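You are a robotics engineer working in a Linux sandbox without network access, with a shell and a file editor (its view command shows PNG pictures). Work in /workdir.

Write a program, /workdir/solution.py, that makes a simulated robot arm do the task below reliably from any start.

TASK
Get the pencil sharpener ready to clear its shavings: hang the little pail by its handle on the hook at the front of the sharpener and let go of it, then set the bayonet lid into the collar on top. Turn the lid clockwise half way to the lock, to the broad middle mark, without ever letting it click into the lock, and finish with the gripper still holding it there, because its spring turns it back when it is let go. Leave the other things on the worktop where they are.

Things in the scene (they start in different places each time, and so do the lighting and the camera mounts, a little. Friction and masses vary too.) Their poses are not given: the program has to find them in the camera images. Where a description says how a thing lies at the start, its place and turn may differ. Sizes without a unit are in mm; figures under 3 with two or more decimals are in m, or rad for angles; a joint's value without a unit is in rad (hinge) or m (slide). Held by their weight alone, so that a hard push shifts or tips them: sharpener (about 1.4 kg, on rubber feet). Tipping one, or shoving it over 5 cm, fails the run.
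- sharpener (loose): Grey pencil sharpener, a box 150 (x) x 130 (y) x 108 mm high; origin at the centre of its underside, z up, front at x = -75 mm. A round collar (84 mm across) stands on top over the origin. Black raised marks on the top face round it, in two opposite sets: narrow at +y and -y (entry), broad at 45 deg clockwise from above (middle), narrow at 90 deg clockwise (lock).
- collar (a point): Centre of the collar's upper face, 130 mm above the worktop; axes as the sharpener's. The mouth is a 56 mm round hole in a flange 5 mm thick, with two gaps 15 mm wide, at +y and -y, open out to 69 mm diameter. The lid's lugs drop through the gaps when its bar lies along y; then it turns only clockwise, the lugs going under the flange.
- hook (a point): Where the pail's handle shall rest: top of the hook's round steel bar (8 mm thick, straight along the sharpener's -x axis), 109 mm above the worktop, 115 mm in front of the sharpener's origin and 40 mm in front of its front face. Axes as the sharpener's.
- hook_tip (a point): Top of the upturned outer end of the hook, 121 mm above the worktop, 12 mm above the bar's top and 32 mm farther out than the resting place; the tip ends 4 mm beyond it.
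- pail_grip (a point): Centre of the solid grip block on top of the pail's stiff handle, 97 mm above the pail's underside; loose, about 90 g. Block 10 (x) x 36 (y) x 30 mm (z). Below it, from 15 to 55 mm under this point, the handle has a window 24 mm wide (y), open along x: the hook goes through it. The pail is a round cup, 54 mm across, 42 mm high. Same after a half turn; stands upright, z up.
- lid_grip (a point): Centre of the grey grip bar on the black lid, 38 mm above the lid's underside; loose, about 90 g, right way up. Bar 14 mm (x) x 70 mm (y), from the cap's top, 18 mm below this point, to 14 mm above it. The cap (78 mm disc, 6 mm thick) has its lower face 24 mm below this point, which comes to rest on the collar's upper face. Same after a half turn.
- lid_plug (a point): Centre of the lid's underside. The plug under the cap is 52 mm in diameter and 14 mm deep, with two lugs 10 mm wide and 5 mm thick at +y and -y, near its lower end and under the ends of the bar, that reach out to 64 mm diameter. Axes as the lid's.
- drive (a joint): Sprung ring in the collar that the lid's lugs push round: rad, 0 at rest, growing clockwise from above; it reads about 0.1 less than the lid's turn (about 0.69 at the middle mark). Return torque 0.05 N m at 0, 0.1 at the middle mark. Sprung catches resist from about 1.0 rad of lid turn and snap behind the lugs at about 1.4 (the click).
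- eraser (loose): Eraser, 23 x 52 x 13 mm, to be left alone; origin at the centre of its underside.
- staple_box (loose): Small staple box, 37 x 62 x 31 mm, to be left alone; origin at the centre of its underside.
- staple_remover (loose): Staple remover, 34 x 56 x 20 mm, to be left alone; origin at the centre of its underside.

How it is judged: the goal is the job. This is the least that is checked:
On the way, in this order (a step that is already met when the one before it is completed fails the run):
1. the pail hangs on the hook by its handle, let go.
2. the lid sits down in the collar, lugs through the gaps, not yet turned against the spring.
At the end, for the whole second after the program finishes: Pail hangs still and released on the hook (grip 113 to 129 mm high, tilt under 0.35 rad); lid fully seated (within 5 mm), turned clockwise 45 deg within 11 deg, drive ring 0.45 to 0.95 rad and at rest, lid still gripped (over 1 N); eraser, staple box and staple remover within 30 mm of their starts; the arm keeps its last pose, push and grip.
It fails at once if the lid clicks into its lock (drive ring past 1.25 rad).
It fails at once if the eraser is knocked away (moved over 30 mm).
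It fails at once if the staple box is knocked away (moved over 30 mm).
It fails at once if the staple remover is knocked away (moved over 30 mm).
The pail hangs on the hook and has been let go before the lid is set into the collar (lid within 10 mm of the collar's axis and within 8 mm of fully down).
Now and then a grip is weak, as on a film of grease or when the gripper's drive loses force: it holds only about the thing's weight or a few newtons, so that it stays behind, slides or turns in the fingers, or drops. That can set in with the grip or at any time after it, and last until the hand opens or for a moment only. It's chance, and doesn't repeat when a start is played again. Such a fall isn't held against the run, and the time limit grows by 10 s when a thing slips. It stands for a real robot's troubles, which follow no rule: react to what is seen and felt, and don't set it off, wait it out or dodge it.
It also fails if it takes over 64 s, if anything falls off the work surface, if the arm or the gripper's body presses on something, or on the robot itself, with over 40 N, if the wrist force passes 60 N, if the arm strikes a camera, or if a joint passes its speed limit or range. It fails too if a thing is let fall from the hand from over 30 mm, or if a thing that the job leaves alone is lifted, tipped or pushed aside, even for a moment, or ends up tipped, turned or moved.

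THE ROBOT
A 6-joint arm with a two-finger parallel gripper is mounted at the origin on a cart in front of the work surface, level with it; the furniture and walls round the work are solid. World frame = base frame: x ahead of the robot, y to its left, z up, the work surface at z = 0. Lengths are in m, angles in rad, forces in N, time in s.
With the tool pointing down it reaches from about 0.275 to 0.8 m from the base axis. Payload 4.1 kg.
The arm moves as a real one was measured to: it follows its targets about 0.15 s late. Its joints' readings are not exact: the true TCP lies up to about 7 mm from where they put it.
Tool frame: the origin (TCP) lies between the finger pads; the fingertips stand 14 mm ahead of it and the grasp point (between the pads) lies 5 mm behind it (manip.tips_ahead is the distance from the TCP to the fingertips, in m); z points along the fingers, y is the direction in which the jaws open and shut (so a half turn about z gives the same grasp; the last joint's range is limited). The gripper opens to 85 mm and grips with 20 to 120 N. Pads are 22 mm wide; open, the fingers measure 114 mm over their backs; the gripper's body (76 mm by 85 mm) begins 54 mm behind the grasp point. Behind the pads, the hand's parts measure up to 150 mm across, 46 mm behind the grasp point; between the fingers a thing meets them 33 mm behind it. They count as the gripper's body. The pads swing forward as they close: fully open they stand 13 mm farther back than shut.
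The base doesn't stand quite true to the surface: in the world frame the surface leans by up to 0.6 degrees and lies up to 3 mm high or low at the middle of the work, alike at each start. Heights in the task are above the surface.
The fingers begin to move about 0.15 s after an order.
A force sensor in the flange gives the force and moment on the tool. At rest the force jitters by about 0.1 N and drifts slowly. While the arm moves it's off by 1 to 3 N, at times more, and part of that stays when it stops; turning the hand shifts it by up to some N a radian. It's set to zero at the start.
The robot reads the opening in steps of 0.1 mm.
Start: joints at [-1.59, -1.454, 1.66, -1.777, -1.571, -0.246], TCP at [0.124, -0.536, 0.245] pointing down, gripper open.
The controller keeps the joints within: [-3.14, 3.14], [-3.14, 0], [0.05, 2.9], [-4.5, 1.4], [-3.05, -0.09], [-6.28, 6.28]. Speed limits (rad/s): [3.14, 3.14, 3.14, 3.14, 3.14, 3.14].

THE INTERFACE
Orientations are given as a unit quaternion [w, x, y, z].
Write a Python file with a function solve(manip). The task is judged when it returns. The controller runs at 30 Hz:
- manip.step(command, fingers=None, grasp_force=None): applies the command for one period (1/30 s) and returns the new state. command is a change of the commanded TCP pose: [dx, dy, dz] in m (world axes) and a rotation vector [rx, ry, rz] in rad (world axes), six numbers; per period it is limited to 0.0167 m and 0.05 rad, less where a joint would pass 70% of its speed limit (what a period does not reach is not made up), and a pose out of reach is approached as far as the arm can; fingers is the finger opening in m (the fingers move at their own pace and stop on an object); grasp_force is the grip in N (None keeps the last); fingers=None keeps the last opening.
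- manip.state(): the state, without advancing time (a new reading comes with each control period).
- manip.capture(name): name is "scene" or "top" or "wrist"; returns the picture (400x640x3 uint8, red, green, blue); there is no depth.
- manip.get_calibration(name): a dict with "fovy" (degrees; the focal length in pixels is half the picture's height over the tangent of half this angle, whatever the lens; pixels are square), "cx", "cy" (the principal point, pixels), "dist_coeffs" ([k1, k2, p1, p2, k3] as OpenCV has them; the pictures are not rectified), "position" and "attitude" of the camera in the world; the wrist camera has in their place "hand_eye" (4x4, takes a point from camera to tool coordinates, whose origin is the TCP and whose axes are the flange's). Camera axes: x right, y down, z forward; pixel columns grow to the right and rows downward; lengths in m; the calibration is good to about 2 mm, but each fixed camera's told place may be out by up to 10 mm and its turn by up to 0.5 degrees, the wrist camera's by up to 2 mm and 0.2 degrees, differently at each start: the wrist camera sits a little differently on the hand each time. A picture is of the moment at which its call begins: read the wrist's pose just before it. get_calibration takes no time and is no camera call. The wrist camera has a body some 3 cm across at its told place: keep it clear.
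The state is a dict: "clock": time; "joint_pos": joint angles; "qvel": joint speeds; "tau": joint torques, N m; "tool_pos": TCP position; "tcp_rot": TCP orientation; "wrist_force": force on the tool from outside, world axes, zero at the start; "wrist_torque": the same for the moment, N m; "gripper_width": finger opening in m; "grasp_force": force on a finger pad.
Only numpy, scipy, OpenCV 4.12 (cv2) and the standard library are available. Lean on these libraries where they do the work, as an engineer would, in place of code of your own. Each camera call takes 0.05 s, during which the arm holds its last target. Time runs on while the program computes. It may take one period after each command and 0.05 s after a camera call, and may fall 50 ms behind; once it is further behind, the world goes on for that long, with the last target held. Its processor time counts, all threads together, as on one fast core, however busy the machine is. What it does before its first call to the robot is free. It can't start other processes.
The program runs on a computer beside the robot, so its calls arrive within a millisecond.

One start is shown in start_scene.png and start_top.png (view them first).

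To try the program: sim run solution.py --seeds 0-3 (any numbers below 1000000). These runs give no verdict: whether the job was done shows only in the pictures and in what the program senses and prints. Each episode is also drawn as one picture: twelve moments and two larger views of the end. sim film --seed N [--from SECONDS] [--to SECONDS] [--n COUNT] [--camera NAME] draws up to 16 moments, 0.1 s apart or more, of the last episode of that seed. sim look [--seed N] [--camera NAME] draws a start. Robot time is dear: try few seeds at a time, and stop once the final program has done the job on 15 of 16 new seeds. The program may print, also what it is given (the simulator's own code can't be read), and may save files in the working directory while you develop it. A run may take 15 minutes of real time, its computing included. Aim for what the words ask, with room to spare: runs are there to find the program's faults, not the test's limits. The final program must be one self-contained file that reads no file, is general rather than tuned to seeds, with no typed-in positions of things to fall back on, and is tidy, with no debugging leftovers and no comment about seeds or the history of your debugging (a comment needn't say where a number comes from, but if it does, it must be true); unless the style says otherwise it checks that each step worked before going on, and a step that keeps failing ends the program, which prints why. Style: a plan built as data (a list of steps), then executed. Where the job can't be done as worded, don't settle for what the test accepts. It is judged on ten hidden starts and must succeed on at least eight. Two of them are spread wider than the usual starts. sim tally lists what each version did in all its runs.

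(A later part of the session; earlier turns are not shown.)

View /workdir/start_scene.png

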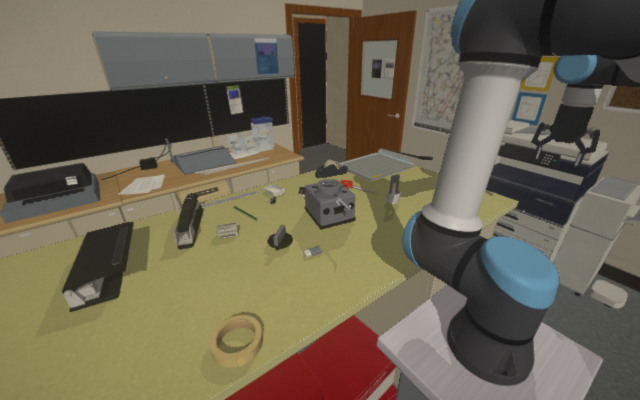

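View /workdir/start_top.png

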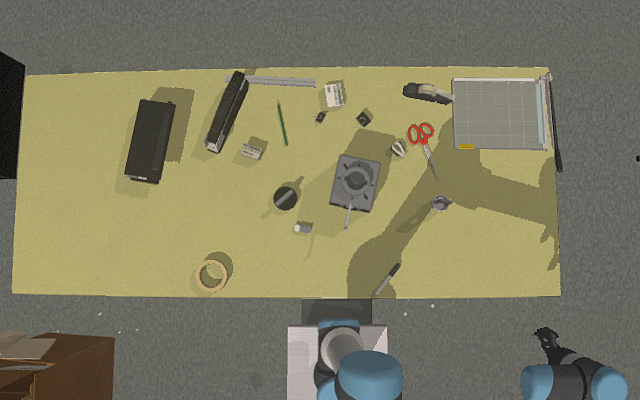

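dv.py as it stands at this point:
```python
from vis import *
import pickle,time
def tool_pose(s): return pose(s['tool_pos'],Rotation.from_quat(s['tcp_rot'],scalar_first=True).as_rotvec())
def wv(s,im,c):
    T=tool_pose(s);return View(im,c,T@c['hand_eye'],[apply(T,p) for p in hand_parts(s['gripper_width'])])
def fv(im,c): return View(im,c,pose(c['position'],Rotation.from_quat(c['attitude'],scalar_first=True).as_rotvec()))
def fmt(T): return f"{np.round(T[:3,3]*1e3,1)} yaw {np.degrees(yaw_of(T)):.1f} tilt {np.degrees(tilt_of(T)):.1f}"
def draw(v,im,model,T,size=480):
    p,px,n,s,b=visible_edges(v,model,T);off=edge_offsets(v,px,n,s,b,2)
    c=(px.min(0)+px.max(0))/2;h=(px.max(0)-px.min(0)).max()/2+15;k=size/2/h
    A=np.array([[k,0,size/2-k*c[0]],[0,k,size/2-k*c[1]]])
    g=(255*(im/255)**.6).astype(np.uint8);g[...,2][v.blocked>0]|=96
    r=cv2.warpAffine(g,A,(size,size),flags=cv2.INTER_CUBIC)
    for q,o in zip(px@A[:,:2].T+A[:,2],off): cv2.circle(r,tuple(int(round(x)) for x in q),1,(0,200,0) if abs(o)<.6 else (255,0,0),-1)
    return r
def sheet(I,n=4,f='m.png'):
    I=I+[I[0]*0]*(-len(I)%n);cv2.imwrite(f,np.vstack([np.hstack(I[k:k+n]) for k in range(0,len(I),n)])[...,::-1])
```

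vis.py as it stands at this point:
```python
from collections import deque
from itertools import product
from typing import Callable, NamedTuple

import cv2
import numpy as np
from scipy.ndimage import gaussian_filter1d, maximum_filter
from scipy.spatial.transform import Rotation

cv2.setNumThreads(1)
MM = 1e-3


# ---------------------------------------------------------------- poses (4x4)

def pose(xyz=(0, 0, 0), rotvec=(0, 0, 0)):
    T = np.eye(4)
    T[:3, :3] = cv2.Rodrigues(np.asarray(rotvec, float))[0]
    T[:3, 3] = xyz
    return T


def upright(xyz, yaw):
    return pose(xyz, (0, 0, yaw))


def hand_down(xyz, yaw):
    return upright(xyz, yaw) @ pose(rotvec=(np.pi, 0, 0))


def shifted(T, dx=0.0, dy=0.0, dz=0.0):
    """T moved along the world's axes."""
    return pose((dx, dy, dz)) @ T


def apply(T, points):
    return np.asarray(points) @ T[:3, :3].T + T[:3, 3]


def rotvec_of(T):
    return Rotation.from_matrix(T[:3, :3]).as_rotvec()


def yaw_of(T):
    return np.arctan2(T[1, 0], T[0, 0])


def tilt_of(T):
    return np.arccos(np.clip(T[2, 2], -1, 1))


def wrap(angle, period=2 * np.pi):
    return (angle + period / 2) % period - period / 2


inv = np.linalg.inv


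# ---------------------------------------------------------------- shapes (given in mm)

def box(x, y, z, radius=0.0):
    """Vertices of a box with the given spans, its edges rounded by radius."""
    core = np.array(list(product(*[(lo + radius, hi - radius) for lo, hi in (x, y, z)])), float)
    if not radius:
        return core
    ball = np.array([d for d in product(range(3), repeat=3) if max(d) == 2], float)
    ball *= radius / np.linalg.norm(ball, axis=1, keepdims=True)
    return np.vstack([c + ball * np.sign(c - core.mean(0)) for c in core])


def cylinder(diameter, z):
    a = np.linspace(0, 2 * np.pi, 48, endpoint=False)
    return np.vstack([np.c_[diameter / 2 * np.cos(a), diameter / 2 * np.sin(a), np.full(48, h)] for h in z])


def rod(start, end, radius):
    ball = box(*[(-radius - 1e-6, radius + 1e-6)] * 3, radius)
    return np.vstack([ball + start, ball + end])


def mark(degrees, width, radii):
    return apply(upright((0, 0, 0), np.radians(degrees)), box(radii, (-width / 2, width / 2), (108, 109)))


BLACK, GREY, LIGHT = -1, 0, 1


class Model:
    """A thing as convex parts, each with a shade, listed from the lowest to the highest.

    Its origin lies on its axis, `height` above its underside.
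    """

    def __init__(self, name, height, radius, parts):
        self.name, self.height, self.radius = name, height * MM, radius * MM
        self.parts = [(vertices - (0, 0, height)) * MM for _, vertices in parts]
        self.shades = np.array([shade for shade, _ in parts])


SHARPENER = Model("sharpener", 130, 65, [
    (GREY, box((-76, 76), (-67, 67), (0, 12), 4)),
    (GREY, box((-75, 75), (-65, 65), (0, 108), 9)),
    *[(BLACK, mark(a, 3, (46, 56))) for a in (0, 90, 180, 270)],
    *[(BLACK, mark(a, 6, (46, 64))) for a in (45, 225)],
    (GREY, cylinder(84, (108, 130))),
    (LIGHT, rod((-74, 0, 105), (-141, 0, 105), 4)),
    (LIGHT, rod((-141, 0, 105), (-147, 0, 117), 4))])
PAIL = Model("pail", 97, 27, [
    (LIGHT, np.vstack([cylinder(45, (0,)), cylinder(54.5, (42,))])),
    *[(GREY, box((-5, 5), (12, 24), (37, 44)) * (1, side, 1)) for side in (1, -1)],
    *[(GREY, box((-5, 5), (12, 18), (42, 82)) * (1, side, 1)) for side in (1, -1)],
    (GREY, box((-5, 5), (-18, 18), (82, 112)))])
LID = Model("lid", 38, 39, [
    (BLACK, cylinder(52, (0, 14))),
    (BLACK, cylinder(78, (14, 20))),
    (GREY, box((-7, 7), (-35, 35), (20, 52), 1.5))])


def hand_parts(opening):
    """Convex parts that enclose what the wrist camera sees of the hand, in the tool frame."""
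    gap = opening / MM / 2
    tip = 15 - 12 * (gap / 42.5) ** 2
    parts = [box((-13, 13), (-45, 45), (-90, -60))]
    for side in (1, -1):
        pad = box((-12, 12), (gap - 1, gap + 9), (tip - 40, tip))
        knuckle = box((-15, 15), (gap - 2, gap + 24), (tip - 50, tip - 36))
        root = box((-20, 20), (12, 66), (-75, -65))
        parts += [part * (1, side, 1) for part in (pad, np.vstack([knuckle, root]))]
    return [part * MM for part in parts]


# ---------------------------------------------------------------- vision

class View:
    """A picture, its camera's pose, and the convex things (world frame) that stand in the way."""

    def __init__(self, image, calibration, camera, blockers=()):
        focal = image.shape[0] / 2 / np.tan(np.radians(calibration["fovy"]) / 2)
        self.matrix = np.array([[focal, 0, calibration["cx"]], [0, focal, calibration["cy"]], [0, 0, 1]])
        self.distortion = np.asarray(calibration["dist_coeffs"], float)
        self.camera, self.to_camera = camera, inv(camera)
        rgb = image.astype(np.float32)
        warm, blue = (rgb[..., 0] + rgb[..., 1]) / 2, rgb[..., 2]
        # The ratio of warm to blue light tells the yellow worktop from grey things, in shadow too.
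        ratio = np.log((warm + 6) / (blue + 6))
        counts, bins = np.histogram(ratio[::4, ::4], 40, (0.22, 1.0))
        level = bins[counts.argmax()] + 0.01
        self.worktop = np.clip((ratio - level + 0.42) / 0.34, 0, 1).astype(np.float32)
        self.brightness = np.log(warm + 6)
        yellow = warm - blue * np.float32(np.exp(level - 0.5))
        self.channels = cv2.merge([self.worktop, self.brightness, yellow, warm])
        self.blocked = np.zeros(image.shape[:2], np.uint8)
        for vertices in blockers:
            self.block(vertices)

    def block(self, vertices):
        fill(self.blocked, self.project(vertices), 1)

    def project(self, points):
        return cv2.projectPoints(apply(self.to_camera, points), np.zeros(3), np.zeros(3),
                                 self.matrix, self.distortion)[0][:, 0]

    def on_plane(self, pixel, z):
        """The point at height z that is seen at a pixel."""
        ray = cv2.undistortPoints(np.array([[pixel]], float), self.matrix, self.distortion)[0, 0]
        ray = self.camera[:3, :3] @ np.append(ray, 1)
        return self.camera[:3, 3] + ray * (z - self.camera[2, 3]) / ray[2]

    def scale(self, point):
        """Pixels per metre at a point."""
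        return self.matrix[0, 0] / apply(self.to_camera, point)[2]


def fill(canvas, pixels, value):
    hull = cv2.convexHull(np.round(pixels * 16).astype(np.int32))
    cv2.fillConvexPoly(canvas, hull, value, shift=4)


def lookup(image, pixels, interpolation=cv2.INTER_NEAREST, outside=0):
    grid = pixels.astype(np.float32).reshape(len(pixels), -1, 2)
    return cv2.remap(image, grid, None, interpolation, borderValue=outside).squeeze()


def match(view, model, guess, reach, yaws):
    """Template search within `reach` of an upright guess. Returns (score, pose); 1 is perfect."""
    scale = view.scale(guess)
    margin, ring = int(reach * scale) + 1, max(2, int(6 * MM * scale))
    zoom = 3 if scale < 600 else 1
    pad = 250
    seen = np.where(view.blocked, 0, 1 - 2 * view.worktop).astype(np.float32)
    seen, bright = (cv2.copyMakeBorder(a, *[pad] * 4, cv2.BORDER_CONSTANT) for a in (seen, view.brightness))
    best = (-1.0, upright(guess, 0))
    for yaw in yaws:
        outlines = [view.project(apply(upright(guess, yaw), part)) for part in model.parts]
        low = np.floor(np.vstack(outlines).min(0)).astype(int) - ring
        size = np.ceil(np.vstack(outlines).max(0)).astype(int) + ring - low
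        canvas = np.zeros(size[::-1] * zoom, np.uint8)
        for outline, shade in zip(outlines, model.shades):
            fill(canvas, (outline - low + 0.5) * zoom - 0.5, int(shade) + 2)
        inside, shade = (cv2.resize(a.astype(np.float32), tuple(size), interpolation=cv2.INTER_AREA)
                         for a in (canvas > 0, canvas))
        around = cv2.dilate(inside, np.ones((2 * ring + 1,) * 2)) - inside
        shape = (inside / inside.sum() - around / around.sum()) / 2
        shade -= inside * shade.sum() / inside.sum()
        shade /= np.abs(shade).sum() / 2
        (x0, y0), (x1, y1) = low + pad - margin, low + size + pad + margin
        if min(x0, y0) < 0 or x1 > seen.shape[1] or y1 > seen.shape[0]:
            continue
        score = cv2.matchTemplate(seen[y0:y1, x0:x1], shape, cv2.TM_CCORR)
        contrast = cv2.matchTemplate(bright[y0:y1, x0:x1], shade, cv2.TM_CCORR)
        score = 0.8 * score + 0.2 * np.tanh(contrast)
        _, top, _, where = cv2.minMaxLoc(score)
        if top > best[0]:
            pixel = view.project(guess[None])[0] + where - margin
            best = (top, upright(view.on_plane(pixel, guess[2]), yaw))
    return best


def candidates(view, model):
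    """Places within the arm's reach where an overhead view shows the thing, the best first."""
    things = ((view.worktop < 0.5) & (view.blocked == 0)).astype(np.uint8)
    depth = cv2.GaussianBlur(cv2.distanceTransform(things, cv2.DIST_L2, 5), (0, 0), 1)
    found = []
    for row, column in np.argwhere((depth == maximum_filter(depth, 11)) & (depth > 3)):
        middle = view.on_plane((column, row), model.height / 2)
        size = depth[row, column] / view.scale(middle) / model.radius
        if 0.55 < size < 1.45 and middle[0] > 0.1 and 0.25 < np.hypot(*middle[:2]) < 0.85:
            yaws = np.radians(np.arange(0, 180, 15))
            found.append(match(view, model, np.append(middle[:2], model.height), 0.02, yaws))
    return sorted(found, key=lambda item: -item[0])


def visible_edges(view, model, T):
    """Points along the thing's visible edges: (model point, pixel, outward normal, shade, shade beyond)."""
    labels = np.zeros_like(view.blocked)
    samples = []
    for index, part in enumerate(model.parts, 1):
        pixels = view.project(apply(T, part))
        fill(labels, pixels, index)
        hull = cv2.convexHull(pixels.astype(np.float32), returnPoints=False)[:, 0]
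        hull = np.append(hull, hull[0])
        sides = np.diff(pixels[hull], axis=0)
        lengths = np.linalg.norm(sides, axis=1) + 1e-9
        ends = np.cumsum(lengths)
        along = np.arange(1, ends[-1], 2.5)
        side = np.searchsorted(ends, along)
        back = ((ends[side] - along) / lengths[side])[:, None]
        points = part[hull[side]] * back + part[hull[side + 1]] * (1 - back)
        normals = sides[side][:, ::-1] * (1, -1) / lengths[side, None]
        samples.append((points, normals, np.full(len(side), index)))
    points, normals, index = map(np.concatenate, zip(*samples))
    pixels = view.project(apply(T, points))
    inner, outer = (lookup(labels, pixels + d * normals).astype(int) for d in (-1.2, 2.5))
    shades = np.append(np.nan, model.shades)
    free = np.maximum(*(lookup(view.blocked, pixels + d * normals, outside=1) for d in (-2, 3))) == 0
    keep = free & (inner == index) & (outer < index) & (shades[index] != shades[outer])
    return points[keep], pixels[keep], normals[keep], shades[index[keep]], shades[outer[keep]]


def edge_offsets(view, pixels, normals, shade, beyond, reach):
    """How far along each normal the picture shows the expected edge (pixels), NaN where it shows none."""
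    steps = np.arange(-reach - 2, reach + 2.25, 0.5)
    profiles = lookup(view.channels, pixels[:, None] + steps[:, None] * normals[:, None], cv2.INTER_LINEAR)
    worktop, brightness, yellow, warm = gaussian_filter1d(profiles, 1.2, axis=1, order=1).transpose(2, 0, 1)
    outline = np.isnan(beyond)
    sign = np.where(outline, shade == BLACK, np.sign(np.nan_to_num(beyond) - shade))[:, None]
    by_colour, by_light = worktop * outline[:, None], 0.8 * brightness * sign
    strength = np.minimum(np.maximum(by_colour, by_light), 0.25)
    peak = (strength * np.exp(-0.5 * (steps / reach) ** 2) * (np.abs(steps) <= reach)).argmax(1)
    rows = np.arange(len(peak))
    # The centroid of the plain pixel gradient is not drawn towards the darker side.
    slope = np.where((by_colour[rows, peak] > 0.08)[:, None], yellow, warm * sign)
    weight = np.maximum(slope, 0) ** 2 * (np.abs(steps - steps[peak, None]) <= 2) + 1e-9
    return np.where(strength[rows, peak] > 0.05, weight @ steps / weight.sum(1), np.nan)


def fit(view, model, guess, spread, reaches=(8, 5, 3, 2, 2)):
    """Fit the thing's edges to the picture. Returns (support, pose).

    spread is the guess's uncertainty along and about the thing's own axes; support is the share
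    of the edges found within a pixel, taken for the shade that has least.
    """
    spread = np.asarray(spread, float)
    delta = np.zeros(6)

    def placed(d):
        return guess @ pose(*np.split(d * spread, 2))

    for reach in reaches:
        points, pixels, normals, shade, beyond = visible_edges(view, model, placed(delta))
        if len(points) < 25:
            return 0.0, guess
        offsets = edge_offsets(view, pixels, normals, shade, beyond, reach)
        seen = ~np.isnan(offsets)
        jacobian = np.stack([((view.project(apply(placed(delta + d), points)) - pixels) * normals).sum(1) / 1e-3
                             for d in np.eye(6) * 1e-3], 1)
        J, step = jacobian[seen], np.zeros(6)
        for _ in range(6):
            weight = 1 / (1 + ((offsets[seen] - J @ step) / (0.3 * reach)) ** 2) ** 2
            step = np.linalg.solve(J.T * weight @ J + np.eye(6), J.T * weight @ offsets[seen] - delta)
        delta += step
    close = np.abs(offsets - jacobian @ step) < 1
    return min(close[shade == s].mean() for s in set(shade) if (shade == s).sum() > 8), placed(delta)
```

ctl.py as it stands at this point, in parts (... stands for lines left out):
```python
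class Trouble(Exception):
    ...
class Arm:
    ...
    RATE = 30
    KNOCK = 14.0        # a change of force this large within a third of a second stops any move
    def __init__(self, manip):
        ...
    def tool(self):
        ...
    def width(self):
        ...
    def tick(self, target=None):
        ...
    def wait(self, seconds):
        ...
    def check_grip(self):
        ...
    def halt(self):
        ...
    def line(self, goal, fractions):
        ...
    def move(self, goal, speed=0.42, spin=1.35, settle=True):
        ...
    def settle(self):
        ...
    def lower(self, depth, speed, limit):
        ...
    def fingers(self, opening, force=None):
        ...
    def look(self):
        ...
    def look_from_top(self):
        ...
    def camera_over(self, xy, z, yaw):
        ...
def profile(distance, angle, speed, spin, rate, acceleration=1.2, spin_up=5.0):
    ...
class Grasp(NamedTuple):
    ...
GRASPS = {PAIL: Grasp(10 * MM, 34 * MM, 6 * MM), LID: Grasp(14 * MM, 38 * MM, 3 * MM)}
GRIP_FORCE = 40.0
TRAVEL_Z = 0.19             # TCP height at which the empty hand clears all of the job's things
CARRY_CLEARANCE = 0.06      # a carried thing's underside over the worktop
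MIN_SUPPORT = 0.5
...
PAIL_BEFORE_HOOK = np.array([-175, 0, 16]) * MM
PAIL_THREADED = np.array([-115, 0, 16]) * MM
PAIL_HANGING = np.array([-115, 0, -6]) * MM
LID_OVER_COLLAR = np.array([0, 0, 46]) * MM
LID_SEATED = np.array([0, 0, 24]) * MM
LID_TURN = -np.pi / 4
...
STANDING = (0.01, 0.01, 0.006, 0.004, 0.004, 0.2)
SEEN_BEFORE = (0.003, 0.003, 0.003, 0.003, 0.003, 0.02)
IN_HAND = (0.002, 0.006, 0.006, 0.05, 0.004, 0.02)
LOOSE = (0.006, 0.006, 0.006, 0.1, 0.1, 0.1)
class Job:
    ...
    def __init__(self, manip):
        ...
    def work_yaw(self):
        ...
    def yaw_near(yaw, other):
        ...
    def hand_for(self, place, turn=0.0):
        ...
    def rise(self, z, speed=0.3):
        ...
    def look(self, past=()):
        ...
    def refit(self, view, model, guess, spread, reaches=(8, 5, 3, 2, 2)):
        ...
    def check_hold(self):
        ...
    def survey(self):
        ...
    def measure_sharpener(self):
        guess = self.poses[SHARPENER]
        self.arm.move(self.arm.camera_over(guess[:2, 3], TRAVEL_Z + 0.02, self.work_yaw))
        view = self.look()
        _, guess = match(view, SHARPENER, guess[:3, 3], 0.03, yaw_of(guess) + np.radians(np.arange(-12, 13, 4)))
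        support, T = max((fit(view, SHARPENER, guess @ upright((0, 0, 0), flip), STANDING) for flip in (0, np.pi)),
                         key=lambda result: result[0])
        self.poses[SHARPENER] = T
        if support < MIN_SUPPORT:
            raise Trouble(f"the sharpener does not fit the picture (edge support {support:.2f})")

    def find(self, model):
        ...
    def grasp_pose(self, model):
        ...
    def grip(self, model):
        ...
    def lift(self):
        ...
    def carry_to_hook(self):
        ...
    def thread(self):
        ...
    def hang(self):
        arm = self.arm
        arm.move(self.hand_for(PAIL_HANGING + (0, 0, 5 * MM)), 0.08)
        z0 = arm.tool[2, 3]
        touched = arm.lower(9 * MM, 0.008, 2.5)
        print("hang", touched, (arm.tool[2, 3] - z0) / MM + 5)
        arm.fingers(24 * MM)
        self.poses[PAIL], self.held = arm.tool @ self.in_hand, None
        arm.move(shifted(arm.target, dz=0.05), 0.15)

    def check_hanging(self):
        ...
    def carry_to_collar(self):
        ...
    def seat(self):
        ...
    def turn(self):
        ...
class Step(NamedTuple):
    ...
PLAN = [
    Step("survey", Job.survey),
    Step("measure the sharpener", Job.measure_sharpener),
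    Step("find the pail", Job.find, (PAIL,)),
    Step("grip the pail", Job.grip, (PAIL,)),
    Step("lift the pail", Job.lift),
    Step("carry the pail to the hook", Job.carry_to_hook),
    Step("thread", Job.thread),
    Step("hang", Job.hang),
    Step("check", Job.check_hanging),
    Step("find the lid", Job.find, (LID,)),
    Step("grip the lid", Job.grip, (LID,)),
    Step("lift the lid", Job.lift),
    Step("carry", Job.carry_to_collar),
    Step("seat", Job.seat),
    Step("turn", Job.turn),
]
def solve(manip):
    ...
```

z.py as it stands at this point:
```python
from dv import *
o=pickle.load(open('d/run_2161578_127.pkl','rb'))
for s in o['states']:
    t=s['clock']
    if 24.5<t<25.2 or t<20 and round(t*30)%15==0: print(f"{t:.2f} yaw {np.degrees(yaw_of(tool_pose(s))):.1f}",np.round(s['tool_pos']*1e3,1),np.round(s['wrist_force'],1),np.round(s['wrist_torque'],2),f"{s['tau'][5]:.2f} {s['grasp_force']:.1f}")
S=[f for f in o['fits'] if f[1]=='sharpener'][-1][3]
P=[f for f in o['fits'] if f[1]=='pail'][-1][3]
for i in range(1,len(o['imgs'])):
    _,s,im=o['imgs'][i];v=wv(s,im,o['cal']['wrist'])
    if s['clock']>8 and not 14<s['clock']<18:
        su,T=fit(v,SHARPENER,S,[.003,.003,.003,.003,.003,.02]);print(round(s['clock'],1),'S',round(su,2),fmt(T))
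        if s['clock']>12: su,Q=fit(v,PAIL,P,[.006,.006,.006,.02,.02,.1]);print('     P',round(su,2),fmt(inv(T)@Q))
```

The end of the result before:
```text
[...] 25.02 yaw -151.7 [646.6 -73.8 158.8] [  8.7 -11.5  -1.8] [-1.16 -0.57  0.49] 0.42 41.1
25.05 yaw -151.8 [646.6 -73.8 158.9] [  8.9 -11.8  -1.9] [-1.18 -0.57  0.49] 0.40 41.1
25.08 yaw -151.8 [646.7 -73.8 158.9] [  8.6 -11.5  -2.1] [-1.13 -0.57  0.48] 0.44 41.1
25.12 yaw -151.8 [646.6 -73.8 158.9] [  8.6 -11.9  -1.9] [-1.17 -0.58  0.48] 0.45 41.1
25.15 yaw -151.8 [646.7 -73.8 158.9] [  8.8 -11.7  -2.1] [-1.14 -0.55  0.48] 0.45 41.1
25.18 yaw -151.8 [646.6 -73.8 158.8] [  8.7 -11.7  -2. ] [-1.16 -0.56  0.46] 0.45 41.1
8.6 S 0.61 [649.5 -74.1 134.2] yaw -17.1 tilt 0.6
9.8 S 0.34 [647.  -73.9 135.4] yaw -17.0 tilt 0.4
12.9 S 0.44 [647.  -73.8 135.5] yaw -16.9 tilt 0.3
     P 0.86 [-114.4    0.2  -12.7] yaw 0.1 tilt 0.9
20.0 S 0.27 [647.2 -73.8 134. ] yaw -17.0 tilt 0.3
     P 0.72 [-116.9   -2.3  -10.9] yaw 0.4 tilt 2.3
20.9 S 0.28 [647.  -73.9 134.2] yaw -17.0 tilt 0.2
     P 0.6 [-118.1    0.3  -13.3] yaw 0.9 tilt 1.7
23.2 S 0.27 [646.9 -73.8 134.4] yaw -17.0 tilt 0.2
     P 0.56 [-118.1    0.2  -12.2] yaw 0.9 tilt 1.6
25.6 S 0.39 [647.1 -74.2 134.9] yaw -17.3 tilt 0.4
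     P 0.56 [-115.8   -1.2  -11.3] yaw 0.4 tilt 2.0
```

```bash
cd /workdir; python3 - <<'E'
s=open('vis.py').read()
s=s.replace("((view.worktop < 0.5) & (view.blocked == 0))","((cv2.medianBlur(view.worktop, 3) < 0.5) & (view.blocked == 0))")
open('vis.py','w').write(s)
s=open('ctl.py').read()
s=s.replace("PAIL_HANGING + (0, 0, 5 * MM)), 0.08)","PAIL_HANGING + (0, 0, 0 * MM)), 0.08)").replace("arm.lower(9 * MM, 0.008, 2.5)","arm.lower(8 * MM, 0.005, 2.5)").replace("- z0) / MM + 5)","- z0) / MM)")
s=s.replace("TRAVEL_Z + 0.02","TRAVEL_Z + 0.04")
s=s.replace("spin=0.6)","spin=0.4)")
open('ctl.py','w').write(s)
E
cat vis.py ctl.py harness.py > dev.py; sim run dev.py --seeds 1-3 | tee log.txt
cat > tq.py <<'E'
from dv import *
import sys
for f in sys.argv[1:]:
    o=pickle.load(open(f,'rb'));S=o['states'];y=np.degrees(np.unwrap([yaw_of(tool_pose(s)) for s in S]));y=y[-1]+45-y
    k=np.where(y<0.3)[0][-1]
    print(f,' '.join(f"{y[i]:.0f}:{S[i]['wrist_torque'][2]:.2f}" for i in range(k,len(S),3)))
E
python3 tq.py $(grep -o 'd/run.*pkl' log.txt)
```

```text
seed 1: ran (28.21 s, 0.09 s of it while the program computed)
  peaks (forces smoothed over 0.04 s; joint_speed as a share of its limit): {'wrist_N': 7.82, 'joint_speed': 0.56}
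  printed:
    0.0 survey
       [2.7] sharpener sup 0.88 [646.7  -6.3 133.9] yaw 15.1 tilt [-0. -0.] | tool [88.8  9.6 96. ] w 85.4 F 0
       [2.7] sharpener sup 0.01 [646.7  -6.2 134. ] yaw -165.0 tilt [0. 0.] | tool [88.7  9.5 95.9] w 85.4 F 0
    2.7 measure the sharpener
       [4.0] pail sup 0.78 [468.3 177.8  94.7] yaw 37.3 tilt [-0.  0.] | tool [13.7  1.8 95.3] w 34.0 F 0
    4.0 find the pail
       [4.7] pail sup 0.72 [468.3 178.2  94.7] yaw 37.2 tilt [-0.1  0. ] | tool [-0.1 -0.3 56.2] w 34.0 F 0
    6.2 grip the pail
       [7.0] pail sup 0.82 [470.  179.8 156.1] yaw 37.4 tilt [-0.2  0.1] | tool [-0.2 -2.3  4.4] w 9.3 F 46
    7.0 lift the pail
       [8.6] pail sup 0.72 [477.6 -52.1 149.3] yaw 14.8 tilt [ 0.1 -0.4] | tool [ 0.3 -2.2  4.8] w 9.3 F 46
    8.6 carry the pail to the hook
       [9.9] pail sup 0.71 [535.2 -35.7 150.2] yaw 15.2 tilt [-0.1  0.3] | tool [-0.2 -2.3  4.3] w 9.3 F 46
    9.9 thread
    hang True -4.340214308395818
    13.0 hang
       [13.0] pail sup 0.75 [536.3 -36.4 122.2] yaw 15.5 tilt [ 0.3 -0.8] | tool [ 0.3 -2.9 55.6] w 23.9 F 0
    hanging [ 0.56224347 -0.38770594 -5.63306295] 0.015243138537379235
    13.0 check
       [14.8] lid sup 0.83 [ 484.9 -307.    38.7] yaw 83.2 tilt [-0. -0.] | tool [  5.9  14.1 151.2] w 38.0 F 0
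    14.8 find the lid
       [15.7] lid sup 0.81 [ 484.8 -306.8   39.6] yaw 83.3 tilt [-0.1 -0. ] | tool [ 0.  -0.1 52.4] w 38.0 F 0
    17.1 grip the lid
       [17.9] lid sup 0.84 [ 484.8 -304.5   99.7] yaw 82.8 tilt [-1.6  0.1] | tool [-0.3 -2.3  2.6] w 13.3 F 41
    17.9 lift the lid
       [20.5] sharpener sup 0.96 [646.6  -6.4 133.5] yaw 15.0 tilt [-0.1  0.1] | tool [71.9 16.6 64. ] w 13.3 F 41
       [21.4] lid sup 0.93 [646.5  -6.5 179.5] yaw 15.2 tilt [-0.  -0.1] | tool [ 0.1 -2.2  2.6] w 13.3 F 41
    21.4 carry
    seat True -1.4062403143693274
       [23.7] lid sup 0.93 [646.5  -6.1 156.6] yaw 15.1 tilt [-0. -0.] | tool [-0.2 -2.2  2.5] w 13.3 F 41
    23.7 seat
       [26.4] lid sup 0.89 [646.6  -6.6 157.1] yaw -29.7 tilt [-0.2 -0.2] | tool [ 0.1 -2.3  2.3] w 13.3 F 41
    26.9 turn
    d/run_2163301_910.pkl
seed 2: ran (28.52 s)
  peaks (forces smoothed over 0.04 s; joint_speed as a share of its limit): {'wrist_N': 10.88, 'joint_speed': 0.57}
  printed:
    0.0 survey
       [2.6] sharpener sup 0.01 [642.2 -49.6 133.7] yaw 165.5 tilt [-0.   0.1] | tool [77.1 21.6 96.3] w 85.4 F 0
       [2.6] sharpener sup 0.90 [642.3 -49.6 133.7] yaw -14.6 tilt [-0.   0.1] | tool [77.1 21.6 96.3] w 85.4 F 0
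    2.6 measure the sharpener
       [4.3] pail sup 0.81 [588.6 329.6  93.5] yaw 96.1 tilt [0. 0.] | tool [ 2.7 -8.4 96.5] w 34.0 F 0
    4.3 find the pail
       [5.0] pail sup 0.89 [588.8 330.1  94.2] yaw 96.2 tilt [0.1 0. ] | tool [-0.4  0.4 55.5] w 34.0 F 0
    6.5 grip the pail
       [7.3] pail sup 0.89 [589.5 329.3 154.8] yaw 96.3 tilt [0.4 0.1] | tool [-0.7 -0.8  5.2] w 9.3 F 45
    7.3 lift the pail
       [9.3] pail sup 0.97 [472.9  -5.3 149.6] yaw 165.3 tilt [-0.   0.1] | tool [-0.7 -0.8  5.1] w 9.3 F 45
    9.3 carry the pail to the hook
       [10.6] pail sup 0.70 [530.6 -20.8 149.7] yaw 165.3 tilt [-0.1  0. ] | tool [-0.5 -0.8  4.8] w 9.3 F 45
    10.6 thread
    hang True -4.7220334351375515
    13.8 hang
       [13.8] pail sup 0.79 [531.1 -21.1 121.4] yaw 165.1 tilt [-0.1 -0.9] | tool [-0.1 -1.1 56.2] w 23.9 F 0
    hanging [ 0.19750795 -0.32522999 -6.21530115] 0.015324662859308228
    13.8 check
       [15.1] lid sup 0.63 [ 482.  -180.1   36.3] yaw 129.3 tilt [0. 0.] | tool [  6.2   0.3 153.7] w 38.0 F 0
    15.1 find the lid
       [16.0] lid sup 0.79 [ 482.  -180.    37.8] yaw 131.1 tilt [-0.   0.2] | tool [-0.1  0.  51.7] w 38.0 F 0
    17.5 grip the lid
       [18.3] lid sup 0.74 [ 483.  -180.2   98.5] yaw 131.0 tilt [1.1 1.1] | tool [-0.6 -0.7  2.1] w 13.4 F 41
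    18.3 lift the lid
       [20.4] sharpener sup 0.97 [642.1 -49.6 133.2] yaw -14.6 tilt [0.  0.2] | tool [71.8 16.5 63.4] w 13.4 F 41
       [21.3] lid sup 0.95 [642.1 -49.5 179.7] yaw 165.4 tilt [0.1 0.3] | tool [-0.4 -0.6  1.6] w 13.4 F 41
    21.3 carry
    seat True -1.6306091919719599
       [23.6] lid sup 0.93 [642.2 -49.5 156.1] yaw 165.4 tilt [0.  0.2] | tool [-0.5 -0.6  1.6] w 13.4 F 41
    23.6 seat
       [26.7] lid sup 0.91 [642.3 -50.  156.5] yaw 120.5 tilt [-0.   0.2] | tool [-0.4 -0.8  1.5] w 13.4 F 41
    27.2 turn
    d/run_2163312_888.pkl
seed 3: ran (29.02 s, 0.14 s of it while the program computed)
  peaks (forces smoothed over 0.04 s; joint_speed as a share of its limit): {'wrist_N': 9.51, 'joint_speed': 0.58}
  printed:
    0.0 survey
       [2.8] sharpener sup 0.87 [676.9   1.7 134.5] yaw 2.4 tilt [-0.  0.] | tool [68.4 12.7 95.4] w 85.4 F 0
       [2.8] sharpener sup 0.00 [676.9   1.7 134.6] yaw -177.6 tilt [0.  0.1] | tool [68.3 12.7 95.4] w 85.4 F 0
    2.8 measure the sharpener
       [4.7] pail sup 0.83 [371.1 301.3  94. ] yaw 116.2 tilt [ 0.  -0.1] | tool [ 0.5 -8.  96. ] w 34.0 F 0
    4.7 find the pail
       [5.7] pail sup 0.97 [370.4 300.2  95.2] yaw 115.9 tilt [-0.  -0.1] | tool [-1.1  0.7 55. ] w 34.0 F 0
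    7.1 grip the pail
       [7.9] pail sup 0.89 [369.7 301.  155.9] yaw 116.0 tilt [-0.1 -0.1] | tool [-0.2 -1.1  5. ] w 9.3 F 46
    7.9 lift the pail
       [10.1] pail sup 0.91 [501.9  -5.3 150.5] yaw 2.5 tilt [-0.1  0.2] | tool [-0.4 -1.1  4.9] w 9.3 F 46
    10.1 carry the pail to the hook
       [11.3] pail sup 0.71 [561.7  -3.5 151.1] yaw 2.3 tilt [-0.  -0.2] | tool [ 0.1 -1.   4.2] w 9.3 F 46
    11.3 thread
    hang True -4.511347610105715
    14.4 hang
       [14.4] pail sup 0.84 [562.4  -2.9 121.6] yaw 2.4 tilt [ 0.  -0.7] | tool [-0.  -1.6 56.5] w 23.9 F 0
    hanging [ 0.39807413  0.20196492 -6.84334507] 0.012909833157358329
    14.4 check
       [16.0] lid sup 1.00 [ 561.  -251.3   37.9] yaw 58.0 tilt [0. 0.] | tool [ -5.2  -5.5 152.1] w 38.0 F 0
    16.0 find the lid
       [16.9] lid sup 0.99 [ 561.  -251.6   39.8] yaw 58.0 tilt [-0.   0.1] | tool [ 0.2  0.3 51.4] w 38.0 F 0
    18.3 grip the lid
       [19.2] lid sup 0.95 [ 561.  -250.5   99.7] yaw 57.9 tilt [-1.   0.7] | tool [-0.6 -1.   2.8] w 13.3 F 41
    19.2 lift the lid
       [21.6] sharpener sup 0.91 [676.8   1.8 134.1] yaw 2.4 tilt [0.  0.1] | tool [71.7 16.6 64.1] w 13.3 F 41
       [22.5] lid sup 0.91 [676.8   1.8 180.4] yaw 2.3 tilt [0.  0.2] | tool [-0.3 -1.   2.5] w 13.3 F 41
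    22.5 carry
    seat True -1.8159672879873732
       [24.8] lid sup 0.79 [676.8   1.9 157.2] yaw 2.3 tilt [ 0. -0.] | tool [-0.3 -1.   2.1] w 13.3 F 41
    24.8 seat
       [27.2] lid sup 0.81 [676.5   1.4 158.2] yaw -42.3 tilt [-0.4 -0.4] | tool [ 0.  -1.   1.2] w 13.3 F 41
    27.7 turn
    d/run_2163283_638.pkl
seed 1 drawn, picture: /workdir/pics/film_7_1.png
seed 2 drawn, picture: /workdir/pics/film_7_2.png
seed 3 drawn, picture: /workdir/pics/film_7_3.png
3 run
d/run_2163301_910.pkl 0:0.02 2:0.02 4:0.01 6:0.05 8:0.04 10:0.05 13:0.06 15:0.06 17:0.05 20:0.04 22:0.06 24:0.05 26:0.06 29:0.06 31:0.05 33:0.04 36:0.06 38:0.06 40:0.06 42:0.11 44:0.25 45:0.29 45:0.32 45:0.30 45:0.34 45:0.33 45:0.32 45:0.33 45:0.33 45:0.32 45:0.33
d/run_2163312_888.pkl 0:0.02 2:0.03 4:0.02 6:0.07 8:0.06 10:0.08 13:0.09 15:0.10 17:0.09 20:0.11 22:0.10 24:0.11 26:0.10 29:0.13 31:0.11 33:0.13 36:0.13 38:0.14 40:0.14 42:0.18 44:0.35 45:0.41 45:0.43 45:0.43 45:0.43 45:0.43 45:0.43 45:0.45 45:0.43 45:0.45 45:0.44 45:0.45 45:0.46 45:0.43 45:0.43
d/run_2163283_638.pkl 0:-0.01 2:0.00 4:-0.00 6:0.05 8:0.07 10:0.07 13:0.07 15:0.08 17:0.07 20:0.08 22:0.09 24:0.08 26:0.10 29:0.10 31:0.10 33:0.10 36:0.10 38:0.12 40:0.11 42:0.11 44:0.36 45:0.46 45:0.48 45:0.51 45:0.51 45:0.51 45:0.52 45:0.51
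```

```bash
cd /workdir; cat > exp.py <<'E'
VERBOSE=False
def turn(self):
    arm=self.arm; base=arm.target
    for d in [(0,0,-.7),(0,0,0),(0,0,1.2),(1,0,0),(-1,0,0),(0,1,0),(0,-1,0)]:
        arm.move(shifted(base,*np.array(d)*MM)); lid=arm.target@self.in_hand; y0=yaw_of(arm.tool)
        arm.move(lid@upright((0,0,0),-np.radians(36))@inv(self.in_hand),spin=1.0)
        out=[];f0=arm.forces[-1]
        for a in np.arange(36,56,.3):
            arm.tick(lid@upright((0,0,0),-np.radians(a))@inv(self.in_hand))
            out.append(f"{np.degrees(wrap(y0-yaw_of(arm.tool))):.1f}:{arm.state['wrist_torque'][2]:.2f}")
            if arm.state['wrist_torque'][2]>.6: break
        print(d,' '.join(out[::-1][::3][::-1]),np.round(arm.forces[-1]-f0,1))
        arm.move(lid@inv(self.in_hand),spin=1.0)
PLAN[-1]=Step('turn',turn)
E
cat vis.py ctl.py harness.py exp.py > dev.py; sim run dev.py --seeds 3
```

```text
seed 3: stopped at 64.00 s: out of time (64.0 s, 0.12 s of it while the program computed)
  peaks (forces smoothed over 0.04 s; joint_speed as a share of its limit): {'wrist_N': 9.27, 'joint_speed': 0.58}
  printed:
    0.0 survey
    2.8 measure the sharpener
    4.7 find the pail
    7.1 grip the pail
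    7.9 lift the pail
    10.0 carry the pail to the hook
    11.2 thread
    hang True -4.428802186702662
    14.3 hang
    hanging [ 0.44997049  0.25024999 -6.83827472] 0.011539983331188563
    14.3 check
    15.9 find the lid
    18.3 grip the lid
    19.1 lift the lid
    22.4 carry
    seat True -1.8506157071175728
    24.7 seat
    (0, 0, -0.7) 36.0:0.14 36.4:0.14 37.1:0.14 38.0:0.13 38.9:0.14 39.8:0.16 40.7:0.14 41.6:0.13 42.5:0.14 43.4:0.25 44.3:0.42 45.1:0.61 [-0.6 -1.6  0.2]
    (0, 0, 0) 35.9:0.09 36.1:0.11 36.6:0.10 37.4:0.12 38.3:0.11 39.2:0.12 40.1:0.11 41.0:0.10 41.9:0.11 42.8:0.12 43.7:0.17 44.6:0.33 45.5:0.51 46.4:0.52 47.3:0.54 48.1:0.54 49.0:0.54 49.9:0.54 50.8:0.53 51.7:0.54 52.6:0.53 53.5:0.54 54.4:0.52 [-0.5  0.4 -0.3]
    (0, 0, 1.2) 36.0:0.14 36.1:0.10 36.6:0.13 37.4:0.14 38.3:0.12 39.2:0.14 40.1:0.13 41.0:0.14 41.9:0.14 42.8:0.14 43.7:0.14 44.6:0.15 45.5:0.15 46.4:0.15 47.3:0.14 48.1:0.13 49.1:0.15 50.0:0.16 50.8:0.26 51.7:0.40 52.6:0.47 53.5:0.47 54.4:0.45 [-0.  -0.3 -0.6]
    (1, 0, 0) 36.0:0.12 36.1:0.11 36.6:0.11 37.4:0.12 38.3:0.14 39.1:0.12 40.0:0.11 40.9:0.13 41.8:0.13 42.7:0.13 43.6:0.12 44.5:0.14 45.4:0.13 46.3:0.14 47.2:0.13 48.1:0.14 49.0:0.14 49.9:0.14 50.8:0.25 51.7:0.39 52.6:0.49 53.5:0.49 54.4:0.49 [ 2.2 -1.2 -1. ]
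    (-1, 0, 0) 35.9:0.09 36.1:0.09 36.6:0.08 37.4:0.07 38.3:0.08 39.2:0.10 40.1:0.09 41.0:0.10 41.9:0.10 42.8:0.12 43.7:0.11 44.6:0.10 45.5:0.10 46.4:0.10 47.3:0.10 48.2:0.12 49.1:0.12 50.0:0.21 50.9:0.38 51.8:0.53 52.6:0.55 53.5:0.55 54.4:0.54 [-1.7 -0.5  0.4]
    (0, 1, 0) 35.9:0.11 36.0:0.09 36.6:0.12 37.4:0.11 38.2:0.10 39.1:0.11 40.0:0.12 40.9:0.12 41.8:0.13 42.7:0.12 43.6:0.12 44.5:0.11 45.4:0.14 46.3:0.13 47.2:0.13 48.1:0.14 49.0:0.14 49.9:0.15 50.8:0.26 51.7:0.41 52.6:0.59 53.5:0.51 54.4:0.52 [ 1.4 -1.1 -1.2]
    d/run_2165088_638.pkl
seed 3 drawn, picture: /workdir/pics/film_8_3.png
1 run
```

```bash
cd /workdir; cat > z.py <<'E'
from dv import *
D=[]
for f in('2161578_127','2163301_910','2163312_888','2163283_638'):
    o=pickle.load(open(f'd/run_{f}.pkl','rb'))
    for i,n,g,T,su,sp in [x for x in o['fits'] if x[1]=='pail'][:4]:
        v=wv(*o['imgs'][i][1:],o['cal']['wrist']);ray=v.camera[:3,3]-apply(T,[0,0,-.055]);T=shifted(T,*(ray*3.7/188));D.append([v,T,o['imgs'][i][2]])
def pl(d0,d1,fy,fz,lw,fx,h,ly,li,bx,by,bz):
  return Model("pail", 97, 27, [
    (LIGHT, np.vstack([cylinder(d0, (0,)),cylinder(d1, (h,))])),
    (GREY, box((-fx, fx), (12, fy), (fz-6, fz))),(GREY, box((-fx, fx), (-fy,-12), (fz-6, fz))),
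    (GREY, box((-lw, lw), (li, ly), (42, 82))),
    (GREY, box((-lw, lw), (-ly, -li), (42, 82))),
    (GREY, box((-bx, bx), (-by, by), (82, bz)))])
x=np.array([44,53.5,24,43,5,5,42,18,12,5,18,112.])
def cost(x,re=(2,)):
    m=pl(*x);e=[];Q=[]
    for v,T0,_ in D:
        su,T=fit(v,m,T0,[.003,.003,.0001,.002,.002,.05],re);Q.append(T)
        p,px,n,s,b=visible_edges(v,m,T);off=edge_offsets(v,px,n,s,b,2);e.append(np.minimum(np.nan_to_num(off,nan=1)**2,1).mean())
    return np.mean(e),Q
best,P=cost(x)
for st in(1,1,.5,.25):
    for k in range(len(x)):
        for d in(st,-st):
            while 1:
                y=x.copy();y[k]+=d;e,Q=cost(y)
                if e<best-5e-4: best,x,P=e,y,Q
                else:break
    print(best,x)
m=pl(*x)
print([round((fit(v,m,T,[.01,.01,.006,.004,.004,.2])[1]-T)[2,3]*1e3,1) for v,T,_ in D])
sheet([draw(d[0],d[2],m,T) for d,T in zip(D,P)])
E
python3 z.py
```

View /workdir/m.png

```text
0.14025655095028314 [ 43.   53.5  23.   44.    5.    5.   42.   17.   14.    5.   17.  112. ]
0.14025655095028314 [ 43.   53.5  23.   44.    5.    5.   42.   17.   14.    5.   17.  112. ]
0.1378414788913249 [ 43.   53.5  23.   44.    5.    5.   42.   17.5  14.    5.   17.  112.5]
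0.1350990585092493 [ 43.25  53.5   23.    44.     5.     5.    42.    17.5   14.     4.75
  16.75 112.5 ]
[np.float64(0.4), np.float64(0.4), np.float64(-0.3), np.float64(-0.3), np.float64(-0.1), np.float64(0.4), np.float64(-0.0), np.float64(0.1), np.float64(-0.2), np.float64(0.2), np.float64(-0.1), np.float64(-0.2), np.float64(0.0), np.float64(0.5), np.float64(0.0), np.float64(-0.1)]
```

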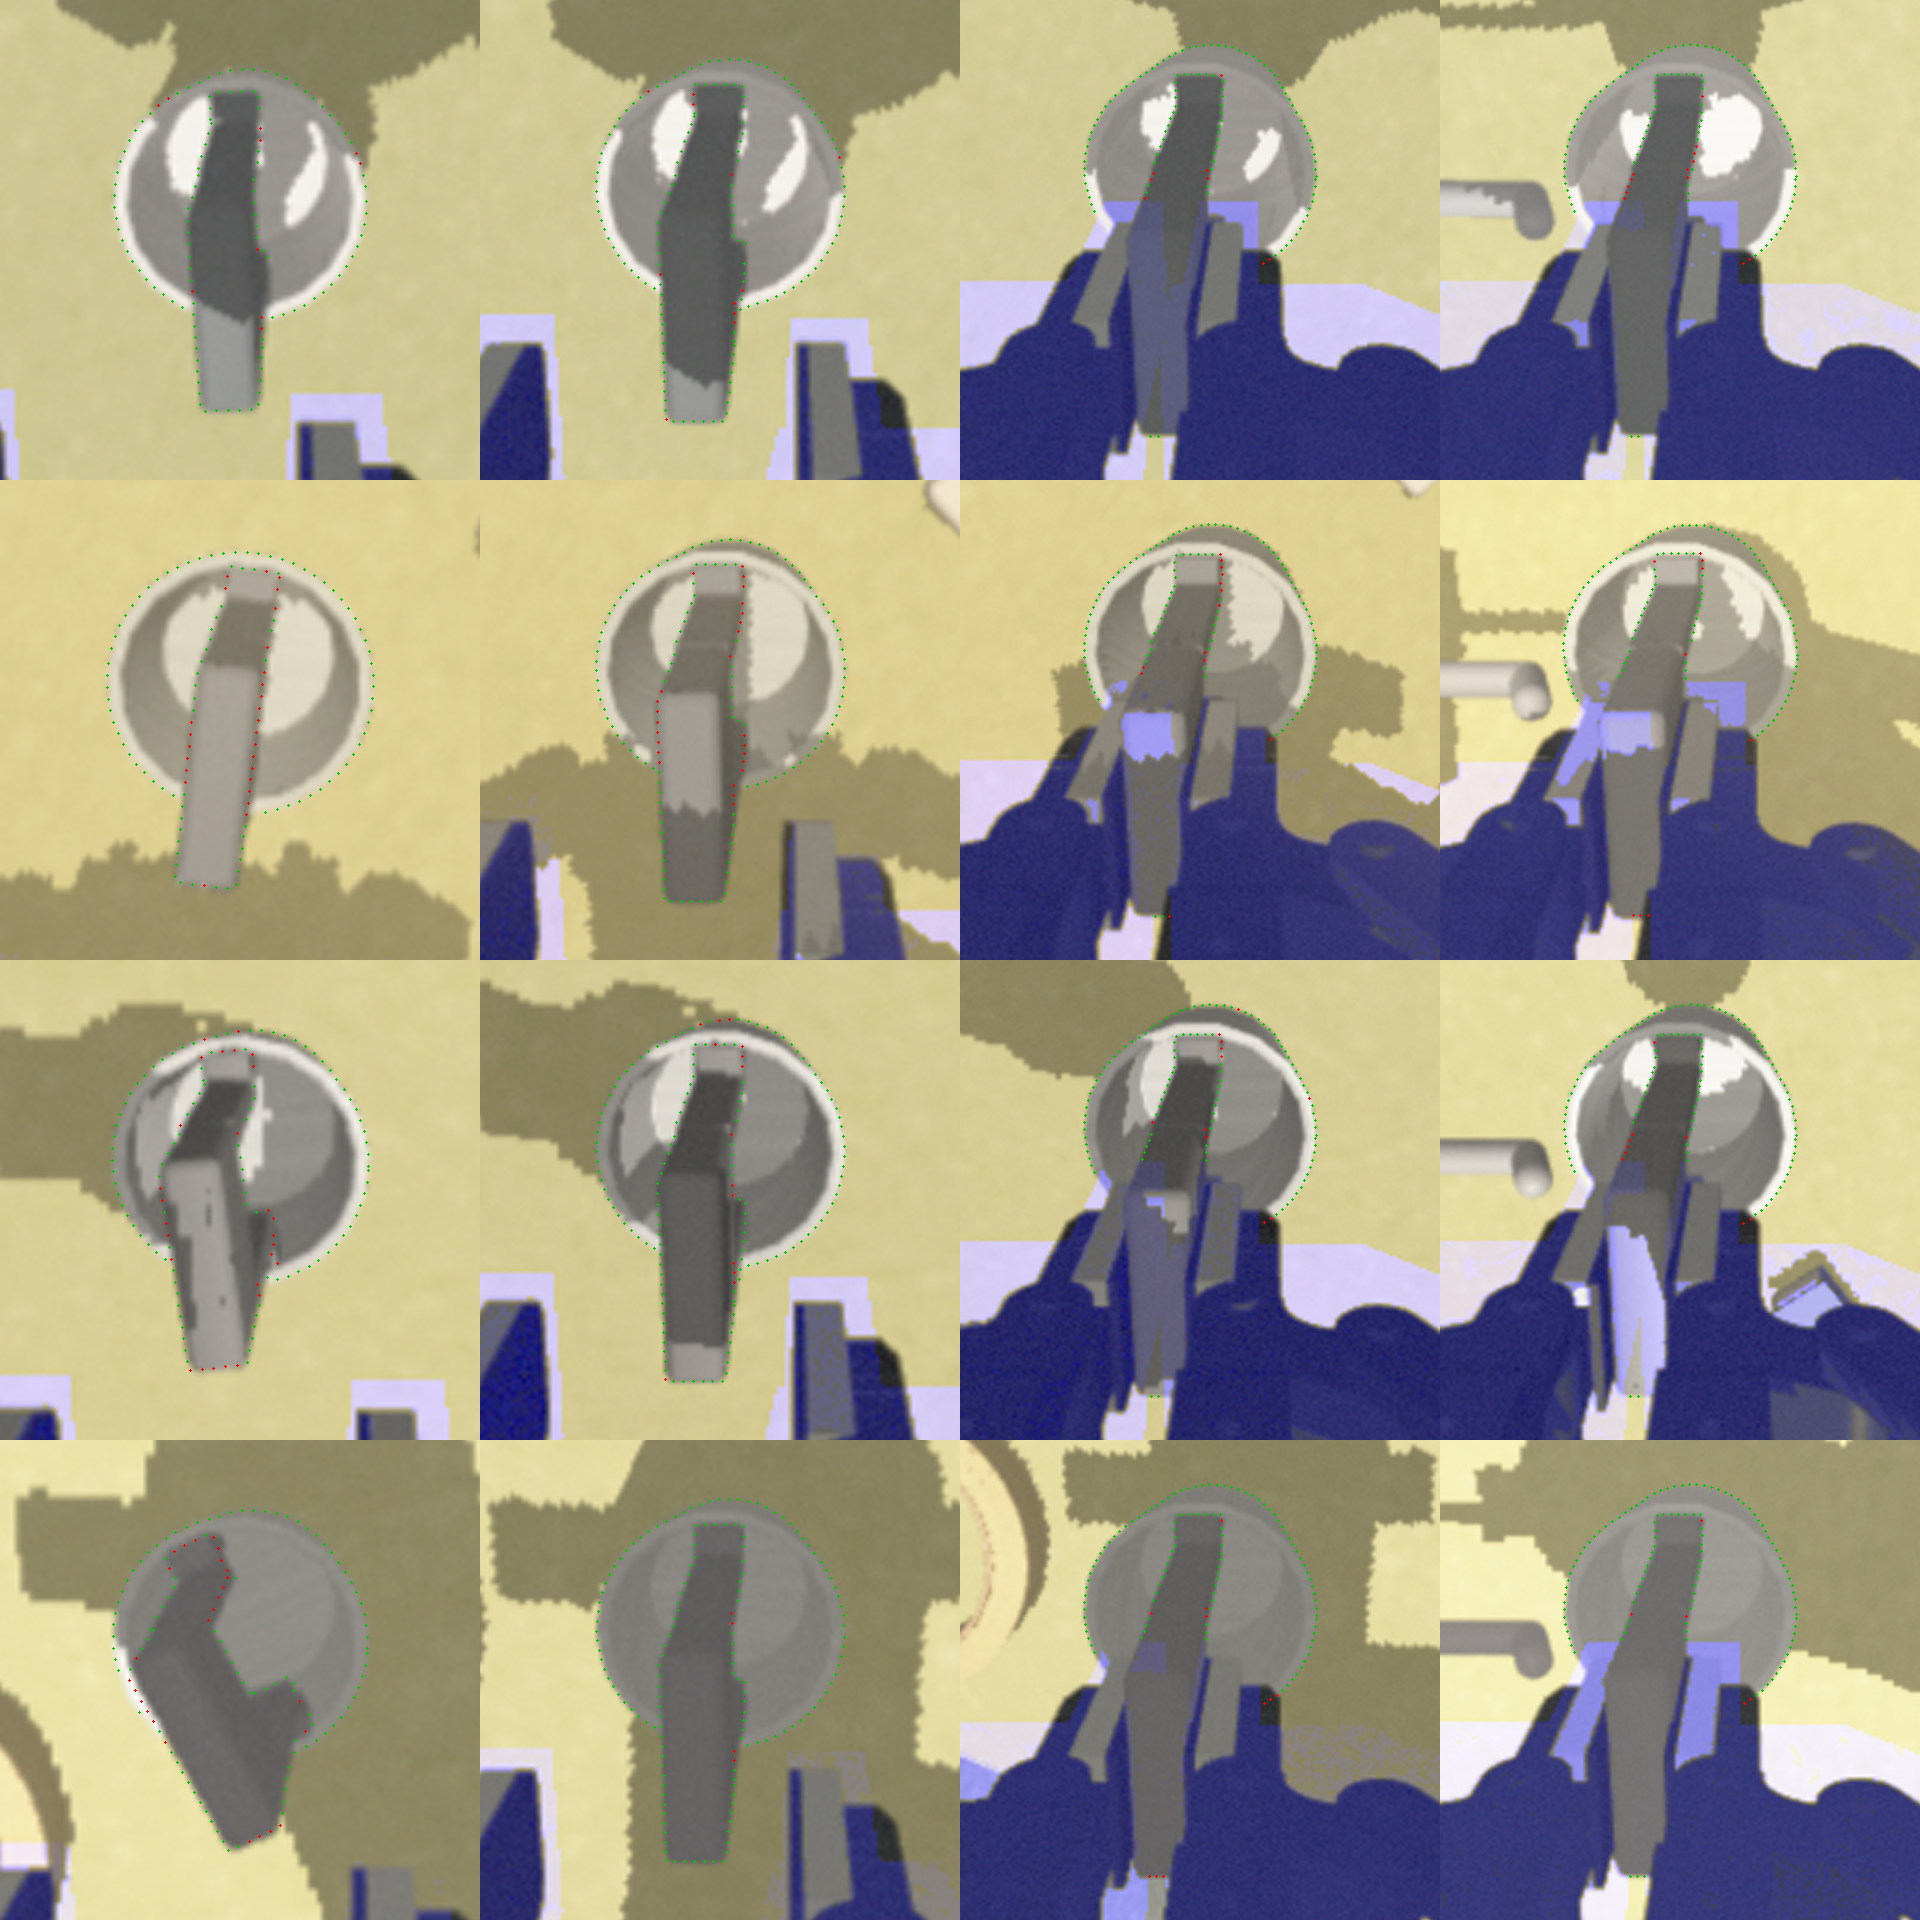

